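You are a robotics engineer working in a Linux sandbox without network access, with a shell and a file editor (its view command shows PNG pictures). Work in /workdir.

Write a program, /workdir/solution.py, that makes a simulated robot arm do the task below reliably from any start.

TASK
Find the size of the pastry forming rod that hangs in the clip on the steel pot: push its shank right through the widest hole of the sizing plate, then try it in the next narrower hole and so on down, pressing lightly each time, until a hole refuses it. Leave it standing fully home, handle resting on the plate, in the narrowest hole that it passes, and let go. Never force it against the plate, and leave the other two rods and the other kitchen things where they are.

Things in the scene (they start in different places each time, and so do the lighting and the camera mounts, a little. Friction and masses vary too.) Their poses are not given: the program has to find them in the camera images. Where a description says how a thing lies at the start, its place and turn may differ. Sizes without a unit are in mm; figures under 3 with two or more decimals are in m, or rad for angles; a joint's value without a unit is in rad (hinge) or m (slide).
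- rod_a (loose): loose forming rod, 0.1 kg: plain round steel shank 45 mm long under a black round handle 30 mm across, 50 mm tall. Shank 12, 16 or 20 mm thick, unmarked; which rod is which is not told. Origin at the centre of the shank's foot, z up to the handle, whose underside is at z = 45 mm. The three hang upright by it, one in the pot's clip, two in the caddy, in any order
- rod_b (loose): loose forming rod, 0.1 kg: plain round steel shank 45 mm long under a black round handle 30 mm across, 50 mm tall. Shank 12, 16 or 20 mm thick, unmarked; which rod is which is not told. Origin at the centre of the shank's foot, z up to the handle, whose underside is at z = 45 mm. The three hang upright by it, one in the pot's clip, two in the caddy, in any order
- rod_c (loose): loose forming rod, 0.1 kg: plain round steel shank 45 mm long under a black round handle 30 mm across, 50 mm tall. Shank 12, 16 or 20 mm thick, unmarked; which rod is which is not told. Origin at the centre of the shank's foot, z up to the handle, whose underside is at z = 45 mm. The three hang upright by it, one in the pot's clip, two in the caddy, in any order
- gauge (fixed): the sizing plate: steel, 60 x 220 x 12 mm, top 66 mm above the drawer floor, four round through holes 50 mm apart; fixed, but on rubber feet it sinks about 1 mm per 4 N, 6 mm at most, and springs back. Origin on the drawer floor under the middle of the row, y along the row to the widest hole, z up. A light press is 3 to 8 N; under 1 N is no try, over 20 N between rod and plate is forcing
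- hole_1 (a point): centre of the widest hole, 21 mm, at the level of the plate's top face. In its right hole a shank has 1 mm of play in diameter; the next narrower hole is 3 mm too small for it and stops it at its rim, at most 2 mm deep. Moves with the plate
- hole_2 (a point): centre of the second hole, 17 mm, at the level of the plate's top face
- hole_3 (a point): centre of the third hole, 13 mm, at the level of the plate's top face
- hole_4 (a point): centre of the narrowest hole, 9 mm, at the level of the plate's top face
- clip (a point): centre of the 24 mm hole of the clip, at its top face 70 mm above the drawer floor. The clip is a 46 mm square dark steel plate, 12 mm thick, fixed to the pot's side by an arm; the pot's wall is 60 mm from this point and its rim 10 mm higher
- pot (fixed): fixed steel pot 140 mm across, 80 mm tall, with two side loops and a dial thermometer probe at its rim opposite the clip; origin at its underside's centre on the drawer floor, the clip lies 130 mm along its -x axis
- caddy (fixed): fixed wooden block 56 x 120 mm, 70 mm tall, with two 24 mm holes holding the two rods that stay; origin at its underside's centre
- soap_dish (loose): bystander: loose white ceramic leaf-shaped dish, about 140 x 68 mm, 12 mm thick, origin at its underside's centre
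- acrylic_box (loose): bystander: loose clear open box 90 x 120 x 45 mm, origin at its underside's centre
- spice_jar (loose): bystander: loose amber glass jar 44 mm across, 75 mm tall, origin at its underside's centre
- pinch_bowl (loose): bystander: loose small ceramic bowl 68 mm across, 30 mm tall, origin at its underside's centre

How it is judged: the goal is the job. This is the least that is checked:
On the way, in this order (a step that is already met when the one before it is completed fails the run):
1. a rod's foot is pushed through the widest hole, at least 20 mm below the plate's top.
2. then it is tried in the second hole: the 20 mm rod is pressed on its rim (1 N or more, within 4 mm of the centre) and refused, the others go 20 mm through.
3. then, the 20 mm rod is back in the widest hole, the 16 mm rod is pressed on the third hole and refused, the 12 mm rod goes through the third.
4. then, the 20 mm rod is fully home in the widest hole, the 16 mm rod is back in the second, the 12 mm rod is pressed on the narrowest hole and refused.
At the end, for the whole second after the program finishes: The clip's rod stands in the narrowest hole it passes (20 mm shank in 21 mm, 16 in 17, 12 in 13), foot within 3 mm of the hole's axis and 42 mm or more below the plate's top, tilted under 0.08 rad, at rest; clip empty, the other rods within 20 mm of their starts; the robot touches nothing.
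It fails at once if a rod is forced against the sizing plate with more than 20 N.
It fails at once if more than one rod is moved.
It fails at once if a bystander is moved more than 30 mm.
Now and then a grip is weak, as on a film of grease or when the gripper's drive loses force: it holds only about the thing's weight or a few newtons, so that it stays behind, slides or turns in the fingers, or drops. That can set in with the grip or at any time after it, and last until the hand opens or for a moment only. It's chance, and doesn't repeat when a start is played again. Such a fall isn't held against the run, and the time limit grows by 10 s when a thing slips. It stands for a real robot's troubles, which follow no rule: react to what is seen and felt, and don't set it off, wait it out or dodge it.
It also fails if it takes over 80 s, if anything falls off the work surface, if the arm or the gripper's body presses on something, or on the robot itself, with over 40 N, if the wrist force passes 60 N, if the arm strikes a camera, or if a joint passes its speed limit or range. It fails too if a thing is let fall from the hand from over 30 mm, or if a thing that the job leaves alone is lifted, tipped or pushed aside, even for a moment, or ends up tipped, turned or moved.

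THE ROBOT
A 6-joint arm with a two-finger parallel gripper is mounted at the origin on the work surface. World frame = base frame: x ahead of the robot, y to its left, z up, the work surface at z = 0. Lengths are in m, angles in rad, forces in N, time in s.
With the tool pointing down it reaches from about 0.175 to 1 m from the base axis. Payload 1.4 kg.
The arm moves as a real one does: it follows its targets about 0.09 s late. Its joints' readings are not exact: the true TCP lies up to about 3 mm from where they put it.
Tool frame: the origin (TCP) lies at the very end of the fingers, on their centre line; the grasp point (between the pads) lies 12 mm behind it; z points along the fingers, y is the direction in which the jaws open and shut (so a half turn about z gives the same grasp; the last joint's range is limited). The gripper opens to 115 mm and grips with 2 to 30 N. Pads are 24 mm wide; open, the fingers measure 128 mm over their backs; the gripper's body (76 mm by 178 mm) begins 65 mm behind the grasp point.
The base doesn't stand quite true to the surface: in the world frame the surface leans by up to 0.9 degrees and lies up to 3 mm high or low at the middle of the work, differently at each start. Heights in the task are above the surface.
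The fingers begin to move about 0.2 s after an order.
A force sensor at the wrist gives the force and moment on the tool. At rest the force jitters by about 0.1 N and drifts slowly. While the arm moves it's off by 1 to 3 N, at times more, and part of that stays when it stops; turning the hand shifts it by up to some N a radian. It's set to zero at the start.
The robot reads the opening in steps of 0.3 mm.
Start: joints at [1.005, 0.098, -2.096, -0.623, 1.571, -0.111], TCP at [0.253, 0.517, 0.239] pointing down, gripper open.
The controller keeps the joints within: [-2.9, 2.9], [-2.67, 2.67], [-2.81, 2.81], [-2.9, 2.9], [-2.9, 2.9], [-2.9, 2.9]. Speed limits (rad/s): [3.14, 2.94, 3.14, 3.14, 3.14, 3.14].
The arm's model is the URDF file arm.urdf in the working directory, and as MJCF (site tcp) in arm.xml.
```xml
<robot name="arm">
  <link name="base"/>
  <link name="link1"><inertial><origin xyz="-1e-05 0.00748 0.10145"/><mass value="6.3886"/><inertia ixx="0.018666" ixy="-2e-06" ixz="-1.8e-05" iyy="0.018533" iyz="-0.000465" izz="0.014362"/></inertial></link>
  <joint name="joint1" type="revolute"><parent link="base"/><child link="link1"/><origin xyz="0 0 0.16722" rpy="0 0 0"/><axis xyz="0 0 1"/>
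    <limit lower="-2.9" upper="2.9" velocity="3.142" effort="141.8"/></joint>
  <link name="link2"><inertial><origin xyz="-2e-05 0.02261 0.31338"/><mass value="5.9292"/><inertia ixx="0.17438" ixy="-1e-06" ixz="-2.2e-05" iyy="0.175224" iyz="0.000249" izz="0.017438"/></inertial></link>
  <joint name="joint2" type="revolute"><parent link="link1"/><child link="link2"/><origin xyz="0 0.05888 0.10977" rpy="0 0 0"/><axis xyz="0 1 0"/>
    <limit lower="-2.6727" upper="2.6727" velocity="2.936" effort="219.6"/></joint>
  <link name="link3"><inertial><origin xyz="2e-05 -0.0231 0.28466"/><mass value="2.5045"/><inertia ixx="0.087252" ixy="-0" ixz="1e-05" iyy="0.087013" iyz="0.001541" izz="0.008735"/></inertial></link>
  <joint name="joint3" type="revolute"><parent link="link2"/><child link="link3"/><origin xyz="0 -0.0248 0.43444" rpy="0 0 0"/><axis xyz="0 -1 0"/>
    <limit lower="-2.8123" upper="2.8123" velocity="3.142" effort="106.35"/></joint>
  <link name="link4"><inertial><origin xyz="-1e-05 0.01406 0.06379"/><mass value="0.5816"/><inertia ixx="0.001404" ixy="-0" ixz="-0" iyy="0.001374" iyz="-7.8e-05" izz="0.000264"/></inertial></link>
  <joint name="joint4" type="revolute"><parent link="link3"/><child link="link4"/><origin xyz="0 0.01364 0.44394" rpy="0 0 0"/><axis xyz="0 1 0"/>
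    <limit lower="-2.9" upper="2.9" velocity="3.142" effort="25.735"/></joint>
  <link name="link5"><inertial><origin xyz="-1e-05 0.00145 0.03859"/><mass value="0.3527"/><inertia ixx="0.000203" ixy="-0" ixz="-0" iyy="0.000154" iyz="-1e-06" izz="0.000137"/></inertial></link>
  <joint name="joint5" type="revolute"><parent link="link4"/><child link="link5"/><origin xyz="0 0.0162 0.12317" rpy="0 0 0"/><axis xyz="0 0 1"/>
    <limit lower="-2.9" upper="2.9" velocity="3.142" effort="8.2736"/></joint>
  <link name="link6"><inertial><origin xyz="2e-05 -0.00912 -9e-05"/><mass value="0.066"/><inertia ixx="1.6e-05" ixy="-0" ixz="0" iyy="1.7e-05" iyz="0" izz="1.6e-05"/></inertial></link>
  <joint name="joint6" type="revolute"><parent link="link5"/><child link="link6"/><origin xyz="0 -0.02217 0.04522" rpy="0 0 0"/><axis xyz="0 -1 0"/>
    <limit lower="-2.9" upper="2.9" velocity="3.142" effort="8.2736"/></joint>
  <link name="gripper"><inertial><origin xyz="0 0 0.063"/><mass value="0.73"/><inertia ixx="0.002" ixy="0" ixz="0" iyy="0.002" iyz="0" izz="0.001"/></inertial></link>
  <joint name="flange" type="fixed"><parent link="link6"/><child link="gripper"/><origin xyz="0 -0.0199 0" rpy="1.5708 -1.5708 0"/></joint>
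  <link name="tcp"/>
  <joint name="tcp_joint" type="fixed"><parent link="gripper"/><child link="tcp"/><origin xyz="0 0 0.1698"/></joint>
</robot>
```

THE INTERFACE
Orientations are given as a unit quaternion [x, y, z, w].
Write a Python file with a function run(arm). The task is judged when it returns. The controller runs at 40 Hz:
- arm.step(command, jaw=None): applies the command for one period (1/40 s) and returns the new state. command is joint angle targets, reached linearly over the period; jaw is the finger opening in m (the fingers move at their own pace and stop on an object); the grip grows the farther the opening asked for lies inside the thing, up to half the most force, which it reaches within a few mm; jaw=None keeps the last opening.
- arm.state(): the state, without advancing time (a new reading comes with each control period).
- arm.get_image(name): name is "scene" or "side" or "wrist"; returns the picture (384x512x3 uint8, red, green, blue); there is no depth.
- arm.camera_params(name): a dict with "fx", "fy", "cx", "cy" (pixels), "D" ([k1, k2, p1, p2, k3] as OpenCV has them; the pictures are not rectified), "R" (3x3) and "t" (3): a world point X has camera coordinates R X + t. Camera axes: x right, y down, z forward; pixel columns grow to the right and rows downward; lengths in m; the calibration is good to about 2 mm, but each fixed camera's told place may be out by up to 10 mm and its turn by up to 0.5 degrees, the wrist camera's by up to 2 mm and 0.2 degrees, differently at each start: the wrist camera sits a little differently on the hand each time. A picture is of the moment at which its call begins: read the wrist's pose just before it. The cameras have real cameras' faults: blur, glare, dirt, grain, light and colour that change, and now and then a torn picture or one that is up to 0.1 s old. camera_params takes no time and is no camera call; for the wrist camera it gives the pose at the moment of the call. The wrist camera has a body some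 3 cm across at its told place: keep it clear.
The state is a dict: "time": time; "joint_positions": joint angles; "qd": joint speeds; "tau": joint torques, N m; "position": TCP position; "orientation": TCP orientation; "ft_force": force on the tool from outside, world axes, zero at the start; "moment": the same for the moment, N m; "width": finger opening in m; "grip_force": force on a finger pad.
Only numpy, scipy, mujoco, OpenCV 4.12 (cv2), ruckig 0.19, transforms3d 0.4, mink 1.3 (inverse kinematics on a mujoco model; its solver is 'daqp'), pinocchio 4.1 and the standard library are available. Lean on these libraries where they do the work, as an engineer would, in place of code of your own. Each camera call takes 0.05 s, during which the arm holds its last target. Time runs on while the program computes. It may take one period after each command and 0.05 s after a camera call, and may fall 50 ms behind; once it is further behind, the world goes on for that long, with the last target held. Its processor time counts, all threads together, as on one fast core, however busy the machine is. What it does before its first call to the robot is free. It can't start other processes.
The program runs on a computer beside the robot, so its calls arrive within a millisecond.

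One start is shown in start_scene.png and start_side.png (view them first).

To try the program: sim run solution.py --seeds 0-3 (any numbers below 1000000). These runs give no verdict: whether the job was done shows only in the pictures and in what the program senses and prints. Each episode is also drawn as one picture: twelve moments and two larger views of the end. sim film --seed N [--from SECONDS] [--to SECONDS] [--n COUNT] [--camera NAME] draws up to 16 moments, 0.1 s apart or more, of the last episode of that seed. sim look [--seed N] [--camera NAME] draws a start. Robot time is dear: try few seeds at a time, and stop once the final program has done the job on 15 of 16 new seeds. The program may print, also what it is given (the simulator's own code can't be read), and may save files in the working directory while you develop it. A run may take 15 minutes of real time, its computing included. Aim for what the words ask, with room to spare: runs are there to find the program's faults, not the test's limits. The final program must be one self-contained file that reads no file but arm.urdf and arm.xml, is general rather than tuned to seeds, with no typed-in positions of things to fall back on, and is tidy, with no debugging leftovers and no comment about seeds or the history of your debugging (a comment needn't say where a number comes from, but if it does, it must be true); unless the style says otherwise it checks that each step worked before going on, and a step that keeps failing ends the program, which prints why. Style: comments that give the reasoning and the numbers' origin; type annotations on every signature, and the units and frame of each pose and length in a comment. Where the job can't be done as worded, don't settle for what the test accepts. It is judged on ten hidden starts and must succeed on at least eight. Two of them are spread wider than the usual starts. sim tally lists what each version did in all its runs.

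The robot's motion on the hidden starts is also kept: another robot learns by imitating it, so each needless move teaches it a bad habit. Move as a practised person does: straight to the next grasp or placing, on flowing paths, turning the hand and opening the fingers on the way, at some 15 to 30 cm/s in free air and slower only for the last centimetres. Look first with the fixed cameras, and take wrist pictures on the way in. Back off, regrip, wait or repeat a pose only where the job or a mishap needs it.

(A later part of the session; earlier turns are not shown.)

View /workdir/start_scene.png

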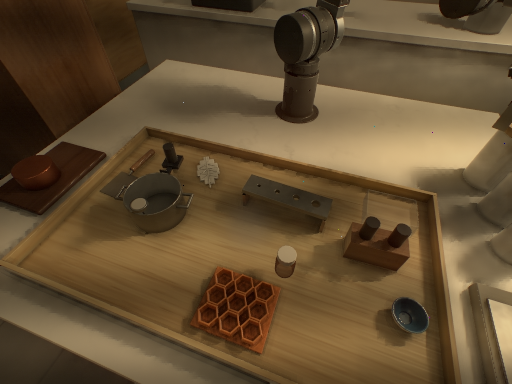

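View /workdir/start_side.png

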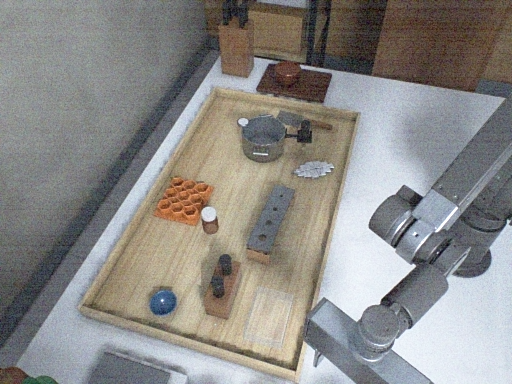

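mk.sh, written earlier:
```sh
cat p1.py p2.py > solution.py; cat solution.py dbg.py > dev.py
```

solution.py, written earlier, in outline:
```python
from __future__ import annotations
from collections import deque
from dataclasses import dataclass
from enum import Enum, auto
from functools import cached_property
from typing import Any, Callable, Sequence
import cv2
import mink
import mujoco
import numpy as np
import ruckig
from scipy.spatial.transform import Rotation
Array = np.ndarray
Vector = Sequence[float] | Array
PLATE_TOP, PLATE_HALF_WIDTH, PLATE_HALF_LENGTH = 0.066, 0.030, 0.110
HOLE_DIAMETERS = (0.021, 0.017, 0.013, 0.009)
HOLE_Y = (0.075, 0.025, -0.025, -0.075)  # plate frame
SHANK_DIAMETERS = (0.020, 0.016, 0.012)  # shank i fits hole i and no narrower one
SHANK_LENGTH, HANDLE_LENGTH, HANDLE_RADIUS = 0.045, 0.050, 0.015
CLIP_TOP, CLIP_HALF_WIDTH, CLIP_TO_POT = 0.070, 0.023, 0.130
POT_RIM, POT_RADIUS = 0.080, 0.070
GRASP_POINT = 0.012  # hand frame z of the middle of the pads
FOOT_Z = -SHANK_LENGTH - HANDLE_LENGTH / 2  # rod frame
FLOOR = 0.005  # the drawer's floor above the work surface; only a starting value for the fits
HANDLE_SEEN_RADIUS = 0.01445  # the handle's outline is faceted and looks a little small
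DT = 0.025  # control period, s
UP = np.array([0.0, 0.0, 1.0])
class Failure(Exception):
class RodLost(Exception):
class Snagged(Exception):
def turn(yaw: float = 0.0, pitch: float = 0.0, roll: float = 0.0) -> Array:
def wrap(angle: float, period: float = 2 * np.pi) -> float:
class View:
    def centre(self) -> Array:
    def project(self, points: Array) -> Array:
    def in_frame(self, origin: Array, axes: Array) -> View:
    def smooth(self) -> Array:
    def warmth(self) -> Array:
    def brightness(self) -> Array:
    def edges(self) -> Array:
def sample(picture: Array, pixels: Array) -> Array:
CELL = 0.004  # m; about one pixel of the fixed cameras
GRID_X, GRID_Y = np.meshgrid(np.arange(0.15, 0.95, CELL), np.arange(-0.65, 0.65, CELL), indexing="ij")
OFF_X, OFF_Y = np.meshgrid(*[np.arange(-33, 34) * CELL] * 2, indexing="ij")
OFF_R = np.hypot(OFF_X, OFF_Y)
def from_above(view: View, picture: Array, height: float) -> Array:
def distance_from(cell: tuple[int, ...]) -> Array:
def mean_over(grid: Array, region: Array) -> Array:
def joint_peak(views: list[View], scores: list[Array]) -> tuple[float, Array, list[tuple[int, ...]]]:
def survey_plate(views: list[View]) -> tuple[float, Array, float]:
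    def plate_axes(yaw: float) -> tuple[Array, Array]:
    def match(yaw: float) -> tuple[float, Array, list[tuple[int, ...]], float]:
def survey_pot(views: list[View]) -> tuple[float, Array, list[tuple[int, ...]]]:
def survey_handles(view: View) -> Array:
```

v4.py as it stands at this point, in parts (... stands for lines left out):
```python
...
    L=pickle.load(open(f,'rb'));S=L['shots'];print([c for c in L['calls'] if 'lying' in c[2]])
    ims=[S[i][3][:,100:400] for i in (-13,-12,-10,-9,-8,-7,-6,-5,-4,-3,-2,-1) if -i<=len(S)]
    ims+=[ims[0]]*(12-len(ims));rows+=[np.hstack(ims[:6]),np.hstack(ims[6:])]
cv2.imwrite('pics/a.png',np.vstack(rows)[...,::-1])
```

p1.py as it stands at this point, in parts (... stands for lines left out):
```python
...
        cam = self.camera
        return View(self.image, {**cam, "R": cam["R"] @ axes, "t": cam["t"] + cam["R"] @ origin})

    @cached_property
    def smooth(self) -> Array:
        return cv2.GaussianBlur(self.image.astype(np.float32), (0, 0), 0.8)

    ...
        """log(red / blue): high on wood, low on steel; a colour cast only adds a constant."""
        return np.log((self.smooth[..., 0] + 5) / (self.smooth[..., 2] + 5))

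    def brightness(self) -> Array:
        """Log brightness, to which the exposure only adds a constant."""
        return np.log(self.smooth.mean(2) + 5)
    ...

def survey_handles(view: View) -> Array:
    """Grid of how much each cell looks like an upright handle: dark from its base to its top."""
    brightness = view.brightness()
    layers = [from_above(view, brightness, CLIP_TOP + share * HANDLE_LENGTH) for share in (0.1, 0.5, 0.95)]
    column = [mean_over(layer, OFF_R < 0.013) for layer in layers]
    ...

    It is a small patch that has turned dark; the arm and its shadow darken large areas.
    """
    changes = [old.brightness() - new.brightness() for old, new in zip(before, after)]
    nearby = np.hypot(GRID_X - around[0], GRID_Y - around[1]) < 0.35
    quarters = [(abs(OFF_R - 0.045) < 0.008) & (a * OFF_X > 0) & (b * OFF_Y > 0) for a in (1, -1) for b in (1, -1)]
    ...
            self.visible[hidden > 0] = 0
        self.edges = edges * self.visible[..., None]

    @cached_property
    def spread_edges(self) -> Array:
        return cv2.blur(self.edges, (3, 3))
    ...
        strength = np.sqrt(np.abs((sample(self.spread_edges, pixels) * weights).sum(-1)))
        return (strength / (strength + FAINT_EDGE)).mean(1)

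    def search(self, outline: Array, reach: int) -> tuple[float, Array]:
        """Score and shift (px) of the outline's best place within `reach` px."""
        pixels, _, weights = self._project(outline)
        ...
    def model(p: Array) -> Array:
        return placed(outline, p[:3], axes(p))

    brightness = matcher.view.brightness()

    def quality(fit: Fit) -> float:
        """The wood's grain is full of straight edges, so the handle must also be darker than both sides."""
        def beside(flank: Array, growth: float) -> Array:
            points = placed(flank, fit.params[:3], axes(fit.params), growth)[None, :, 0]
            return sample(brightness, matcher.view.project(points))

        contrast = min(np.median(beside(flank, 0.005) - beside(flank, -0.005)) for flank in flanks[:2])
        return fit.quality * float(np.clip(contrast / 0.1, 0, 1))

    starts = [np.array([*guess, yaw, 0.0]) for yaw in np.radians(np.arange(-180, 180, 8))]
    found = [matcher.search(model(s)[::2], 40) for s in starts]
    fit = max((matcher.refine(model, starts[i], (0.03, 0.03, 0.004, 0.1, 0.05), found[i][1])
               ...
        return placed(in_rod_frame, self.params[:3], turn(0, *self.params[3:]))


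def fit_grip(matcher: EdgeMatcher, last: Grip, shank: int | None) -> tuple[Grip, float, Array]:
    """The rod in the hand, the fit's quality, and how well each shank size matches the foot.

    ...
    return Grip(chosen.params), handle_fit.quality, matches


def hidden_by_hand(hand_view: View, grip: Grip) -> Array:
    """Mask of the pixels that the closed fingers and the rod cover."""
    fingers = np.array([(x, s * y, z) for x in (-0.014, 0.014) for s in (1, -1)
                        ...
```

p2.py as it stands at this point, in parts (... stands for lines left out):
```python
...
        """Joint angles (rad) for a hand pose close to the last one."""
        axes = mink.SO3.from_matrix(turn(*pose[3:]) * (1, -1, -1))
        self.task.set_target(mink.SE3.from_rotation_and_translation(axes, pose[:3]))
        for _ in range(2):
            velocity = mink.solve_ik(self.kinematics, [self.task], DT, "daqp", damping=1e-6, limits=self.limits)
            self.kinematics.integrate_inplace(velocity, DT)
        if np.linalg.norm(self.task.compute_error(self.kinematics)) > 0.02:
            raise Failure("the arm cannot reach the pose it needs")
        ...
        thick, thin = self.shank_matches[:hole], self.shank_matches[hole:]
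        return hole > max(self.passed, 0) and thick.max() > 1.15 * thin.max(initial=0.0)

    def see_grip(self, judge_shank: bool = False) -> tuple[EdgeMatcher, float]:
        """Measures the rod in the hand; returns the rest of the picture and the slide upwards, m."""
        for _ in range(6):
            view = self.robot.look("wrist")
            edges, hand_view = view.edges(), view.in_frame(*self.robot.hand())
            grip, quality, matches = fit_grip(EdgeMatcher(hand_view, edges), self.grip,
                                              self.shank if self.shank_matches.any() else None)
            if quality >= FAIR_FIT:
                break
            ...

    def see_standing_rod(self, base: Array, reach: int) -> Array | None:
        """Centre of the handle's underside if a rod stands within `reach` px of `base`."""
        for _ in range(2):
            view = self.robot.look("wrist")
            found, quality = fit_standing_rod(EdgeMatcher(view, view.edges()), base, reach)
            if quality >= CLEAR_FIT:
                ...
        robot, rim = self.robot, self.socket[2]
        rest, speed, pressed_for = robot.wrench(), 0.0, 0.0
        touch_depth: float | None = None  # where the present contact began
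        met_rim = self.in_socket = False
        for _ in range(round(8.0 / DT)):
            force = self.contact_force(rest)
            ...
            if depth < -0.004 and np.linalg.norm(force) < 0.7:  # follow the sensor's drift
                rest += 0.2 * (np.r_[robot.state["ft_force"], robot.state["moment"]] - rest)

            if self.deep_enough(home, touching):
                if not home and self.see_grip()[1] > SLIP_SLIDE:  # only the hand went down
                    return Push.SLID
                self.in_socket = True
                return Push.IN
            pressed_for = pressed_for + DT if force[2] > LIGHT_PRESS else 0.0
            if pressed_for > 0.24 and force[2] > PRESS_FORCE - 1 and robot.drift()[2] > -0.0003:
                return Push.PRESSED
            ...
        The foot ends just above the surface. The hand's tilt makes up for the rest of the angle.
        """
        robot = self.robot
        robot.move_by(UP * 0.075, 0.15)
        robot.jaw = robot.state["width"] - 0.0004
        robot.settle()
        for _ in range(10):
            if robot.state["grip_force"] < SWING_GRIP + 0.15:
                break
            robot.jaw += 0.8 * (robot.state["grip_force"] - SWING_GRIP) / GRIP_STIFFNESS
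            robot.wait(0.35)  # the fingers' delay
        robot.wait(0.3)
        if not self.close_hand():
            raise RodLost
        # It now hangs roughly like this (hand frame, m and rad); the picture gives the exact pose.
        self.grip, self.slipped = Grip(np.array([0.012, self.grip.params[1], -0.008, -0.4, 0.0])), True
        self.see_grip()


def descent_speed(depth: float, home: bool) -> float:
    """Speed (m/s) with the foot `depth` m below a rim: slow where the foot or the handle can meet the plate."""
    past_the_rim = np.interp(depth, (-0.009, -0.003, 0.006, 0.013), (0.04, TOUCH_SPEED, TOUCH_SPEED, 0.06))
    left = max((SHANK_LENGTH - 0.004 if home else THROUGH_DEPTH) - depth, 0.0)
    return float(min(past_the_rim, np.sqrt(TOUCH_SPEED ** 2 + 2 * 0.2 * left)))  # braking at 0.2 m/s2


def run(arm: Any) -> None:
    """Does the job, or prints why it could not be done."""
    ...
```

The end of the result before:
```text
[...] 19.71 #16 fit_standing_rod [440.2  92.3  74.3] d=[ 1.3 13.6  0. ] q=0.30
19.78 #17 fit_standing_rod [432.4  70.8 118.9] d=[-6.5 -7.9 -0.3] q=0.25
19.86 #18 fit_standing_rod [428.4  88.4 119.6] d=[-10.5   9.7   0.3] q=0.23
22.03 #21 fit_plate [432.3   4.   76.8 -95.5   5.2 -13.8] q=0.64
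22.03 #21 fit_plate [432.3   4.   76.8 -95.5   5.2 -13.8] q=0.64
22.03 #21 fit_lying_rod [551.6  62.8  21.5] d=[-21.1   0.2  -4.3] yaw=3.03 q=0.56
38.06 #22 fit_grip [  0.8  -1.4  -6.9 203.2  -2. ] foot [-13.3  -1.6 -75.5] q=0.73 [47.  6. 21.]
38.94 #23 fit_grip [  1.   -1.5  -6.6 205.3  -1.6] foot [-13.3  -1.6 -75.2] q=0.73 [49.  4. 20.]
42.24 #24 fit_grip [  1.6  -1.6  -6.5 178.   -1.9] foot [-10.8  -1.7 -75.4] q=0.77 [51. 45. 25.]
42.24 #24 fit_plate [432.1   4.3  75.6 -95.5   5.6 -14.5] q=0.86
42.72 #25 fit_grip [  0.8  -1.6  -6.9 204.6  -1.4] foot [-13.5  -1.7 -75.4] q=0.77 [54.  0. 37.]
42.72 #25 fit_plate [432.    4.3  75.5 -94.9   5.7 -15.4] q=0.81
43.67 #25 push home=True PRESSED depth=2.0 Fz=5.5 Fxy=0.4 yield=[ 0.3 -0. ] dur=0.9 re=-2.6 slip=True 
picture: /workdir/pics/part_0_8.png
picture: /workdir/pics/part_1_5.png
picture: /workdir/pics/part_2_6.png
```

View /workdir/pics/part_0_8.png

View /workdir/pics/part_1_5.png

View /workdir/pics/part_2_6.png

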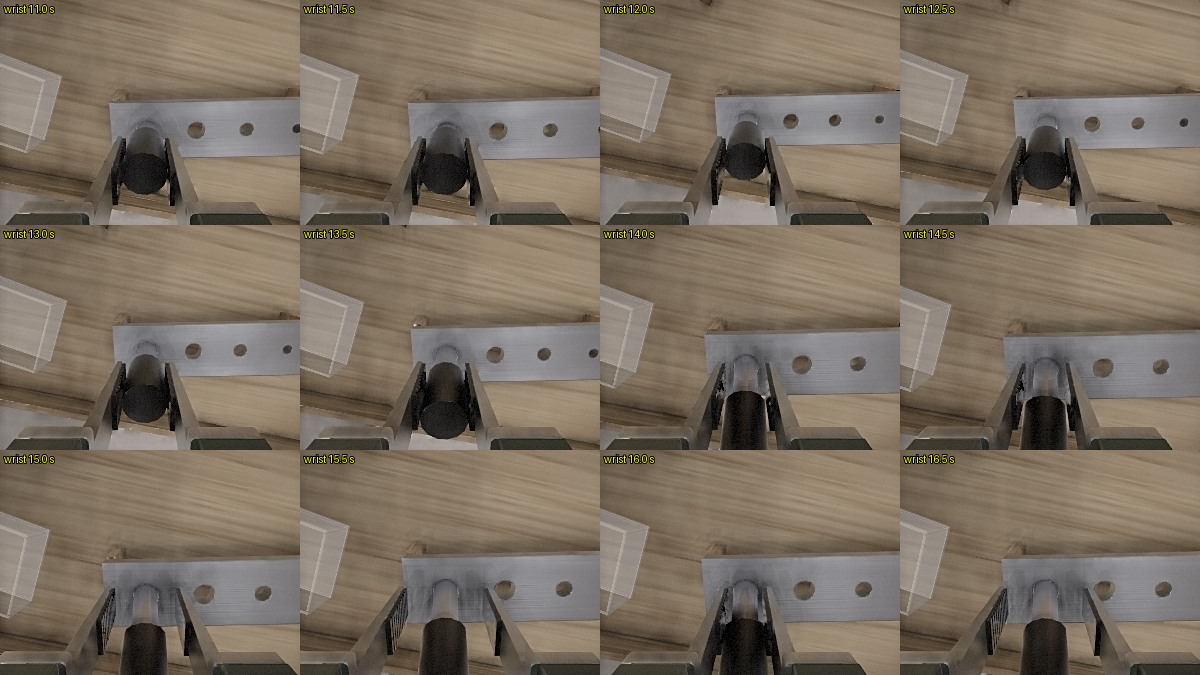

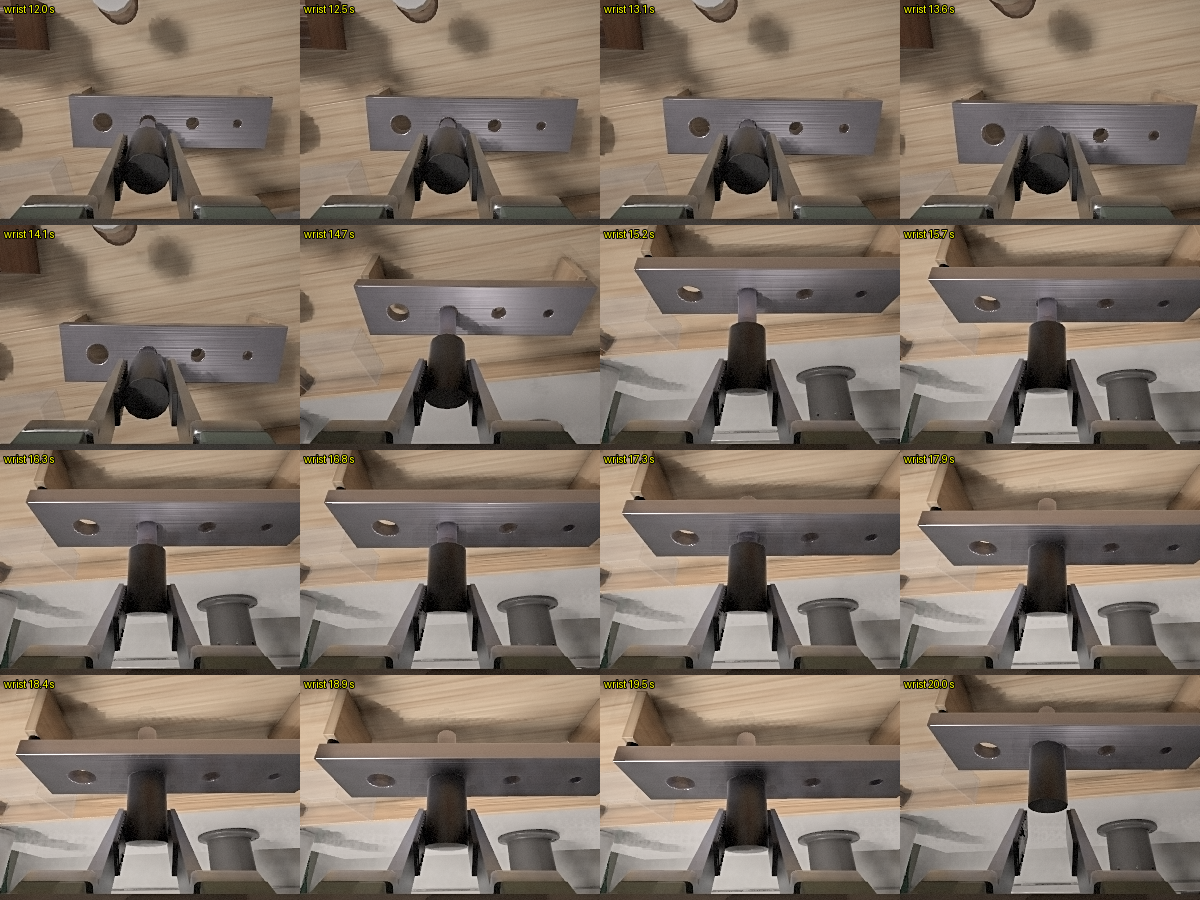

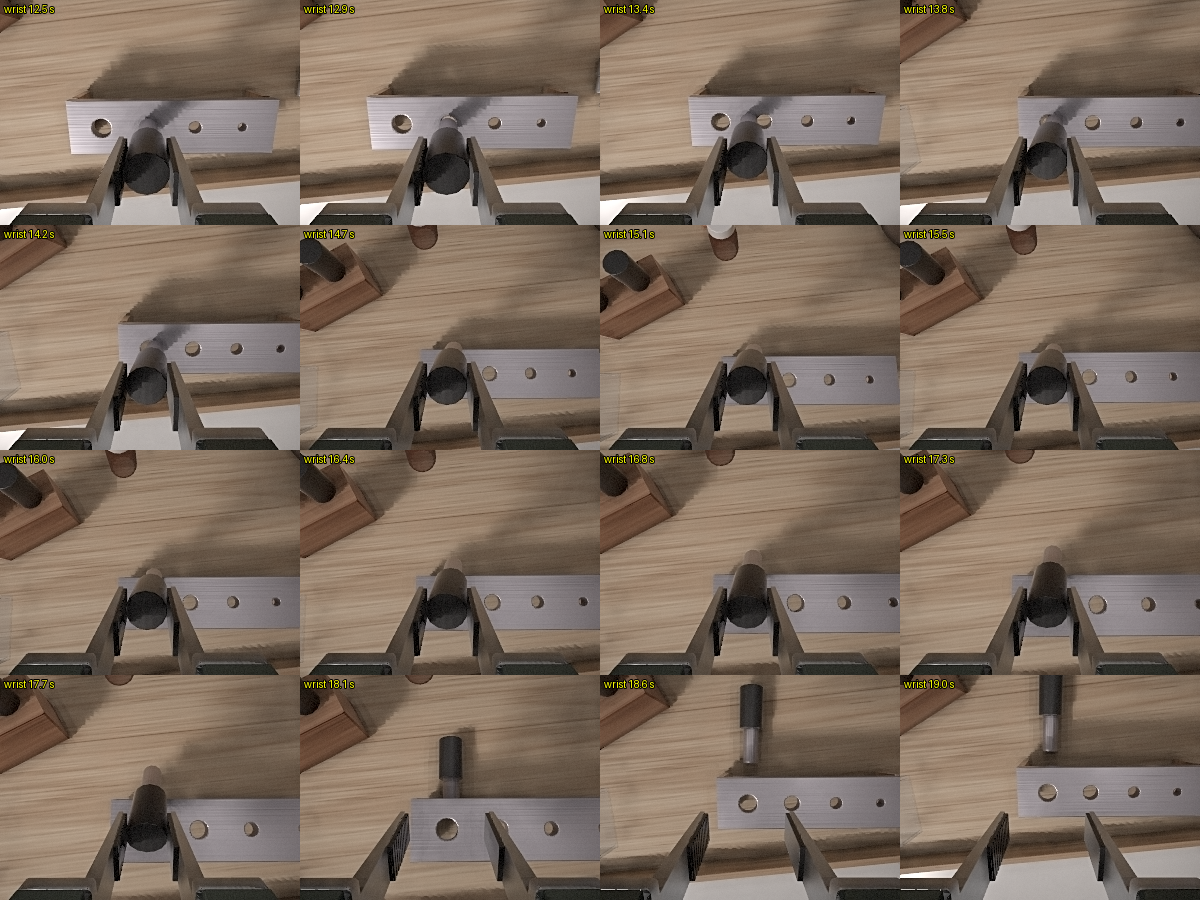

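```bash
cd /workdir; cat > v5.py <<'E'
import pickle,sys,re,glob,time,os
from solution import *
np.set_printoptions(precision=1,suppress=True,linewidth=200)
def arr(c,k=1): return np.array(c.split('[')[k].split(']')[0].split(),float)/1e3
N=np.array([-.001,-.001,.008,0,0]);SW=np.array([0.012,-.001,-0.008,-0.4,0])
cases=[(9269544813,10,1,N),(9269544813,11,1,N),(9426277777,11,0,N),(9426277777,12,0,N),(9426277777,22,0,SW),(9426277777,25,0,SW),(9048224885,4,0,N),(9048224885,5,0,N),(9048224885,7,0,N),(9185841769,9,0,N),
 (8431010553,-3,0,SW),(8431010553,-5,0,SW),(8430501690,-3,1,SW),(8430501690,-6,1,SW),(9269544813,12,1,SW),(9185841769,8,0,N)]
ims=[]
for f,i,sh,last in cases:
    n,s,cam,im=pickle.load(open(f'data/run_{f}.pkl','rb'))['shots'][i];v=View(im,cam);hv=v.in_frame(s['position'],Rotation.from_quat(s['orientation']).as_matrix()*(1,-1,-1))
    t=time.process_time();g,q,m=fit_grip(EdgeMatcher(hv,v.edges()),Grip(last),sh,*([last is SW] if len(sys.argv)>1 else []));print(f,i,g.params*1e3,round(q,2),round(time.process_time()-t,2))
    a=cv2.resize((255*(im/im.max())**.6).astype('u1'),None,fx=2,fy=2,interpolation=cv2.INTER_CUBIC)
    for p in hv.project(g.outline(np.concatenate([HANDLE_TOP,HANDLE_BASE,FEET[sh]]))[:,0]): cv2.circle(a,((p+.5)*2-.5).round().astype(int),1,(0,255,0),-1)
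    a=a[150:,370:630].copy();cv2.putText(a,f'{q:.2f}',(5,25),0,.8,(255,0,255),2);ims.append(a)
cv2.imwrite('pics/a.png',np.vstack([np.hstack(ims[i:i+8]) for i in range(0,len(ims),8)])[...,::-1])
E
python3 v5.py
```

View /workdir/pics/a.png

```text
9269544813 10 [ -13.2   -0.3   19.2 -830.9   -2.1] 0.74 0.34
9269544813 11 [-1.8 -1.3  6.2 -4.1 -1.3] 0.57 0.04
9426277777 11 [-15.4  -1.1 -16.2 412.   -0.9] 0.5 0.23
9426277777 12 [  2.3  -3.7  11.8 -14.3  -0.3] 0.42 0.22
9426277777 22 [  0.8  -1.4  -6.9 203.3  -2. ] 0.73 0.24
9426277777 25 [  0.8  -1.6  -6.9 205.   -0.2] 0.8 0.23
9048224885 4 [  2.   -0.5  -5.3 180.3   0.4] 0.41 0.21
9048224885 5 [ -0.9  -0.8 -11.4  30.8   1.5] 0.37 0.26
9048224885 7 [  2.3  -1.1 -14.6 136.4  -2.5] 0.38 0.23
9185841769 9 [  -6.7   -0.3   -0.6 -275.4   -0.1] 0.4 0.22
8431010553 -3 [   9.6   -0.7   -6.6 -176.2   -0.1] 0.68 0.22
8431010553 -5 [  15.    -0.6   -4.7 -573.2   -2.1] 0.77 0.24
8430501690 -3 [   4.6   -1.1  -13.  -368.6   -0.3] 0.57 0.05
8430501690 -6 [  11.5   -1.2   -4.5 -515.1   -2. ] 0.69 0.25
9269544813 12 [  -4.2   -0.6   29.  -832.6   -5.3] 0.77 0.23
9185841769 8 [-1.  -0.2  4.4 20.6 -2.2] 0.66 0.04
```

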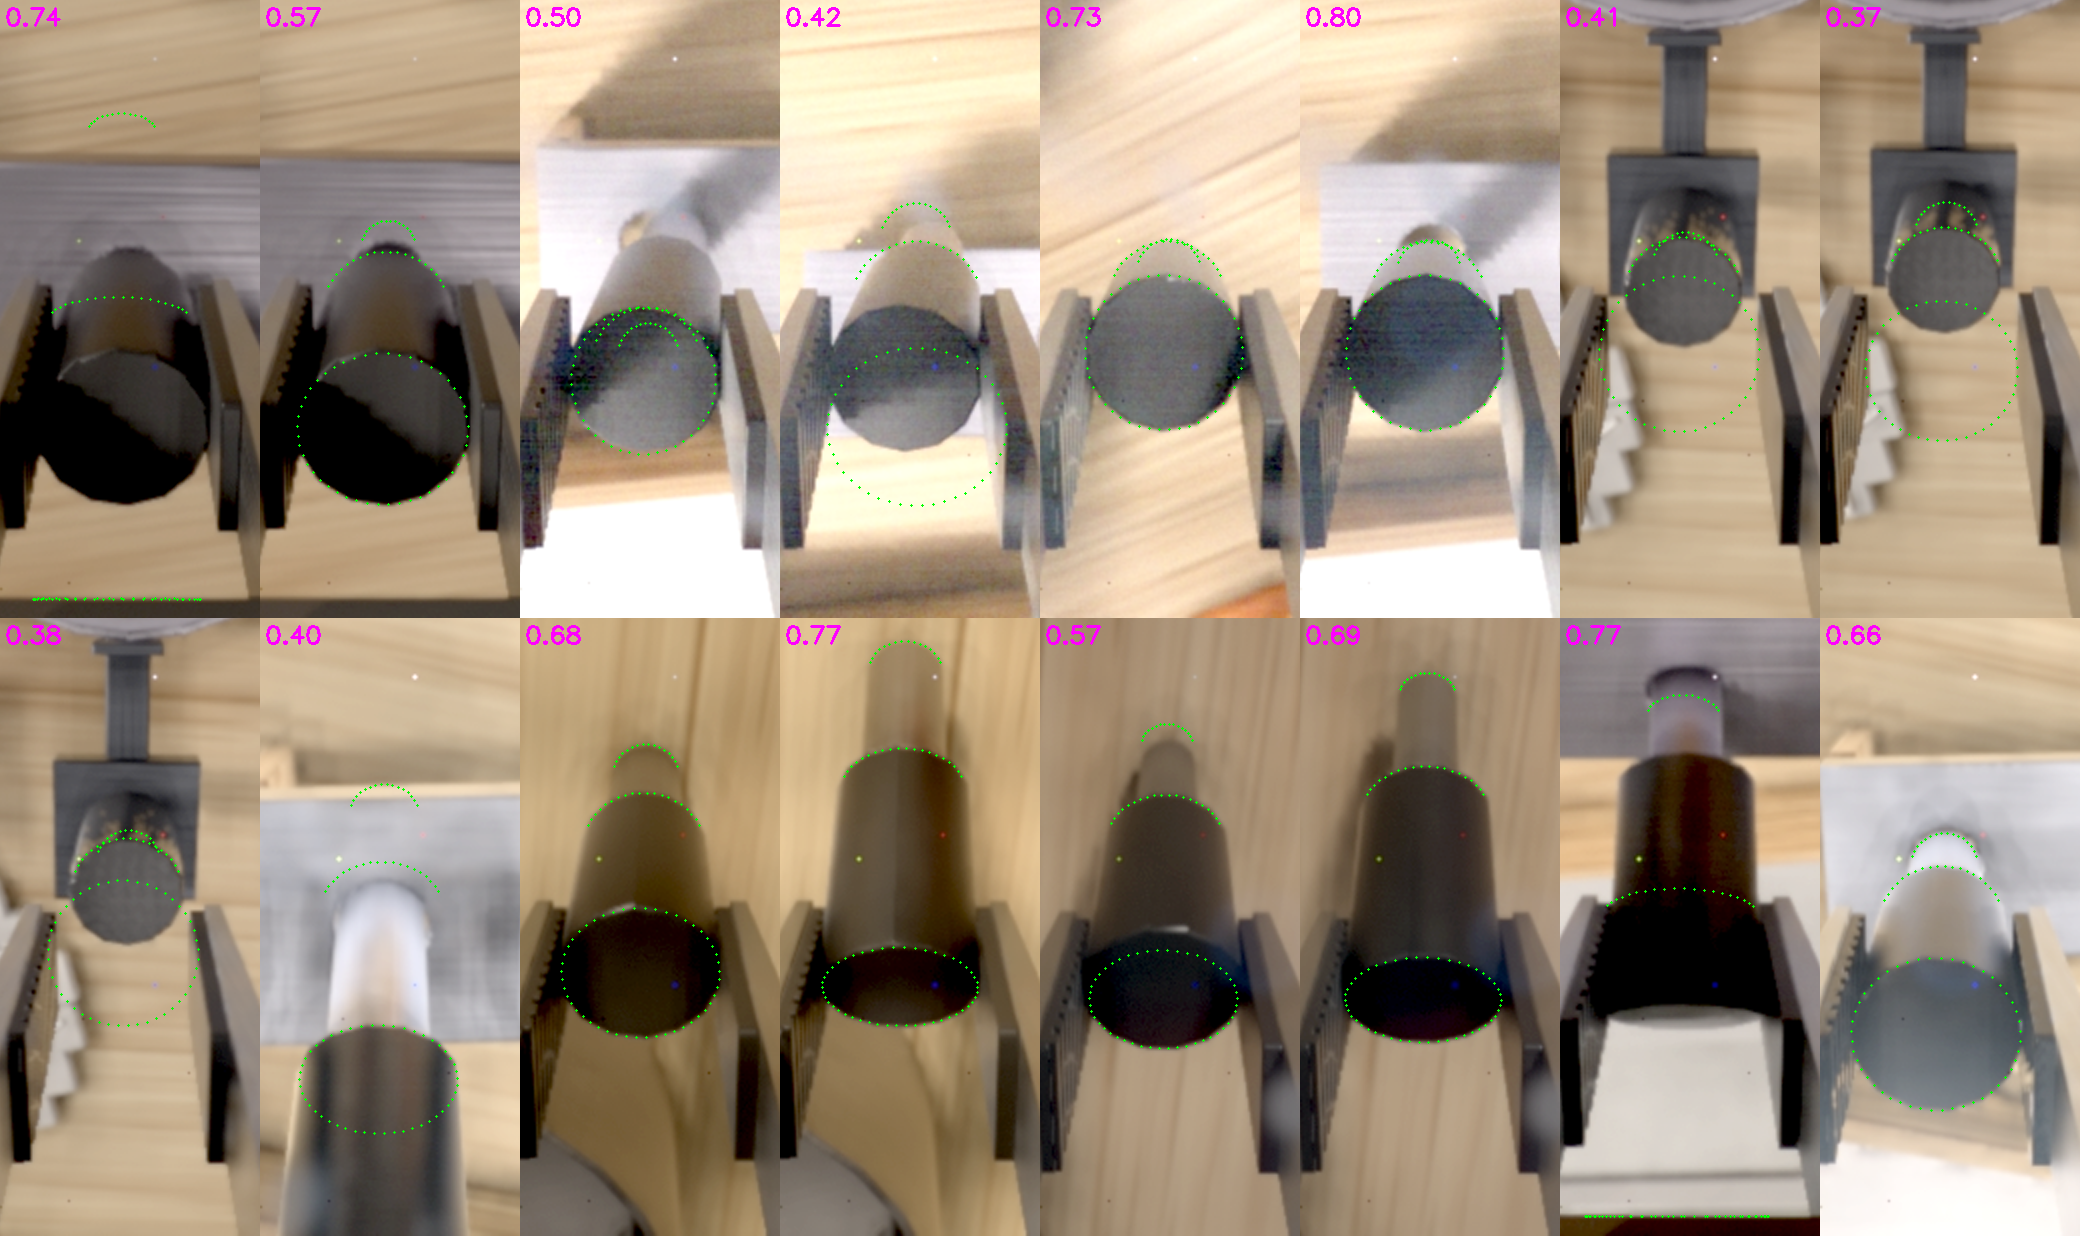

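```bash
cd /workdir; python3 - <<'E'
s=open('p1.py').read()
a=s.index("def fit_grip(");b=s.index("def hidden_by_hand")
s=s[:a]+'''def fit_grip(matcher: EdgeMatcher, last: Grip, shank: int | None, swung: bool) -> tuple[Grip, float, Array]:
    """The rod in the hand, the fit's quality, and how well each shank size matches the foot.

    The matcher's view is in the hand frame. With shank None the best matching foot is used.
    `swung` says that the rod's pitch is hardly known.
    """
    handle = np.concatenate([HANDLE_TOP, HANDLE_BASE])
    far_rim = HANDLE_TOP[HANDLE_TOP[:, 2, 0] < -0.7]

    def refine(outline: Array, start: Vector, shift: Vector = (0.0, 0.0)) -> Fit:
        # The pads leave the rod free to slide and to turn about y, but hardly to roll.
        return matcher.refine(lambda p: Grip(p).outline(outline), start,
                              (0.003, 0.002, 0.003, 0.02, 0.004), shift)

    def quality(fit: Fit) -> float:
        """The black top is nearly always darker than what lies behind it."""
        return fit.quality * (1.0 if matcher.darkness(Grip(fit.params).outline(far_rim), 0.002) > 0.15 else 0.75)

    def after_slip() -> Fit:
        """The best of all slides and moderate turns that leave the handle between the pads."""
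        sparse = (handle if shank is None else np.concatenate([handle, FEET[shank]]))[::3]
        pivot = last.point((GRASP_POINT - last.params[2]) / np.cos(last.pitch))
        moves = np.stack(np.meshgrid(np.arange(-0.006, 0.0061, 0.0015), 0, np.arange(-0.030, 0.024, 0.002)), -1)
        # Beyond these pitches the outline's parts fall on each other, and match any strong edge.
        pitches = np.arange(-0.7, 0.3, 0.035)
        best = []
        for pitch in pitches if swung else pitches[abs(pitches - last.pitch) < 0.25]:
            for roll in (0.0,) if swung else (-0.12, -0.06, 0.0, 0.06, 0.12):
                axes = turn(0, pitch, roll)
                middles = pivot + moves.reshape(-1, 3) @ axes.T
                scores = matcher.scores(placed(sparse, np.zeros(3), axes) + middles[:, None, None] * [[1], [0], [0]])
                best.append((scores.max(), (*middles[scores.argmax()], pitch, roll)))
        return max((refine(handle, start) for _, start in sorted(best)[-6:]), key=quality)

    handle_fit = refine(handle, last.params, matcher.search(last.outline(handle), 9)[1])
    if swung or quality(handle_fit) < SURE_FIT:
        moved = after_slip()
        if quality(moved) > max(quality(handle_fit) + (0 if swung else 0.08), CLEAR_FIT):
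            handle_fit = moved
    fits = [refine(np.concatenate([handle, foot]), handle_fit.params) for foot in FEET]
    matches = np.array([f.support[-FOOT_POINTS:].mean() if f.quality else 0.0 for f in fits])
    chosen = fits[int(matches.argmax()) if shank is None else shank]
    return Grip(chosen.params), quality(handle_fit), matches


'''+s[b:]
s=s.replace('''    def search(self''','''    def darkness(self, outline: Array, distance: float) -> float:
        """How much darker (log ratio) it is `distance` m inside an outline than outside."""
        inside, outside = (sample(self.view.brightness, self.view.project(outline[None, :, 0] + d * outline[:, 2]))
                           for d in (-distance, distance))
        return float(np.median(outside - inside))

    def search(self''')
a=s.index("    brightness = matcher.view.brightness()");b=s.index("    starts = [np.array([*guess, yaw, 0.0])")
s=s[:a]+'''    def quality(fit: Fit) -> float:
        """The wood's grain is full of straight edges, so the handle must also be darker than both sides."""
        darkness = min(matcher.darkness(placed(flank, fit.params[:3], axes(fit.params)), 0.005) for flank in flanks[:2])
        return fit.quality * float(np.clip(darkness / 0.1, 0, 1))

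'''+s[b:]
s=s.replace("    def brightness(self)","    @cached_property\n    def brightness(self)").replace("view.brightness()","view.brightness").replace("old.brightness() - new.brightness()","old.brightness - new.brightness")
open('p1.py','w').write(s)

s=open('p2.py').read()
s=s.replace('''    def see_grip(self, judge_shank: bool = False) -> tuple[EdgeMatcher, float]:''','''    def see_grip(self, judge_shank: bool = False, swung: bool = False) -> tuple[EdgeMatcher, float]:''')
s=s.replace("self.shank if self.shank_matches.any() else None)","self.shank if self.shank_matches.any() else None, swung)")
s=s.replace('''            if self.deep_enough(home, touching):
                if not home and self.see_grip()[1] > SLIP_SLIDE:  # only the hand went down
                    return Push.SLID
                self.in_socket = True
                return Push.IN
''','''            # A grip that cannot even hold the rod's weight gives way unfelt, so a picture has the last word.
            if self.deep_enough(home, touching):
                self.see_grip()
                self.in_socket = rim - self.foot()[2] > THROUGH_DEPTH - 0.006
                return Push.IN if self.in_socket else Push.SLID
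            if self.slipped and not checked and depth > 0.010:
                checked = True
                if self.see_grip()[1] > 2 * SLIP_SLIDE:
                    return Push.SLID
                continue
''').replace("met_rim = self.in_socket = False","met_rim = checked = self.in_socket = False")
a=s.index("        robot.move_by(UP * 0.075, 0.15)");b=s.index("def descent_speed")
s=s[:a]+'''        robot.move_by(UP * 0.075, 0.15)
        for _ in range(3):
            robot.jaw = robot.state["width"] - 0.0004
            robot.settle()
            for _ in range(10):
                if robot.state["grip_force"] < SWING_GRIP + 0.15:
                    break
                robot.jaw += 0.8 * (robot.state["grip_force"] - SWING_GRIP) / GRIP_STIFFNESS
                robot.wait(0.35)  # the fingers' delay
            robot.wait(0.3)
            if not self.close_hand():
                raise RodLost
            # It now hangs roughly like this (hand frame, m and rad); the picture gives the exact pose.
            self.grip, self.slipped = Grip(np.array([0.012, self.grip.params[1], -0.008, -0.4, 0.0])), True
            self.see_grip(swung=True)
            if self.grip.pitch < 0.05:
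                return
            # It swung past upright, where the handle hides the foot: lean the hand and let it swing back.
            robot.move_to(robot.goal + (0, 0, 0.005, 0, 0.4))
        raise Failure("the fallen rod cannot be swung upright")


'''+s[b:]
s=s.replace('''        for _ in range(2):
            robot.settle()
            views = [robot.look(name) for name in ("scene", "side")]''','''        for _ in range(2):
            robot.settle()
            views = [robot.look(name) for name in ("scene", "side")]''')
open('p2.py','w').write(s)
E
sh mk.sh; python3 v5.py 1
cat > v6.py <<'E'
# replay every recorded in-hand picture of the undisturbed runs from the preceding estimate
import pickle,glob
from solution import *
def arr(c): return np.array(c.split('[')[1].split(']')[0].split(),float)/1e3
Q=[];D=[]
for f in sorted(glob.glob('data/run_7[1-7]*'))+sorted(glob.glob('data/short/*')):
    L=pickle.load(open(f,'rb'))
    for t,i,c in L['calls']:
        if not c.startswith('fit_grip'): continue
        n,s,cam,im=L['shots'][i];v=View(im,cam);hv=v.in_frame(s['position'],Rotation.from_quat(s['orientation']).as_matrix()*(1,-1,-1));g0=arr(c)
        for dz in (0,.009,-.009):
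            if dz and i%4: continue
            g,q,m=fit_grip(EdgeMatcher(hv,v.edges()),Grip(g0+(0,0,dz,0,0)),None,False);Q.append(q);D.append((dz,np.linalg.norm(g.params[:3]-g0[:3]),abs(g.pitch-g0[3])))
D=np.array(D);print(len(Q),np.percentile(Q,[0,1,5,50]))
for dz in (0,.009,-.009): d=D[D[:,0]==dz];print(dz,len(d),np.percentile(d[:,1]*1e3,[50,95,100]),d[:,2].max())
E
python3 v6.py
```

View /workdir/pics/a.png

```text
9269544813 10 [-1.8 -1.3  6.1 -7.5 -1.1] 0.55 0.48
9269544813 11 [-1.8 -1.4  6.2 -4.1 -2.1] 0.57 0.08
9426277777 11 [ -1.4  -3.2  -8.   47.5 -67.3] 0.64 0.45
9426277777 12 [ -2.3  -2.9  -8.5  89.7 -66.4] 0.76 0.44
9426277777 22 [  0.8  -1.4  -6.9 203.2  -2.9] 0.73 0.21
9426277777 25 [  0.8  -1.6  -6.9 205.   -0.3] 0.78 0.16
9048224885 4 [  3.4  -3.2  10.2 -21.5   1.8] 0.18 0.33
9048224885 5 [ 3.4 -3.4  9.4  1.7 -0.9] 0.21 0.4
9048224885 7 [ 1.6 -4.6  5.5  8.6 -1.8] 0.2 0.47
9185841769 9 [-5.6 -2.1  8.7 -3.9  0.8] 0.13 0.35
8431010553 -3 [   9.7   -0.7   -6.3 -173.9   -0.6] 0.69 0.26
8431010553 -5 [  15.    -0.6   -4.7 -573.5   -3. ] 0.77 0.27
8430501690 -3 [   7.9   -1.1   -6.5 -255.3   -2.4] 0.65 0.26
8430501690 -6 [  11.6   -1.2   -4.5 -515.    -2.9] 0.69 0.24
9269544813 12 [  15.2   -3.5   -6.7 -413.9   -0.6] 0.31 0.26
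9185841769 8 [-1.  -0.2  4.3 20.4 -3.1] 0.66 0.07
280 [0.50623    0.55578342 0.59036826 0.67813936]
0 170 [0.40455308 1.65565137 2.11941567] 0.02537917174378745
0.009 55 [ 0.44009279  2.93009266 22.45419324] 0.20178735148609264
-0.009 55 [0.41976317 2.51605915 3.30253662] 0.018807552153130118
```

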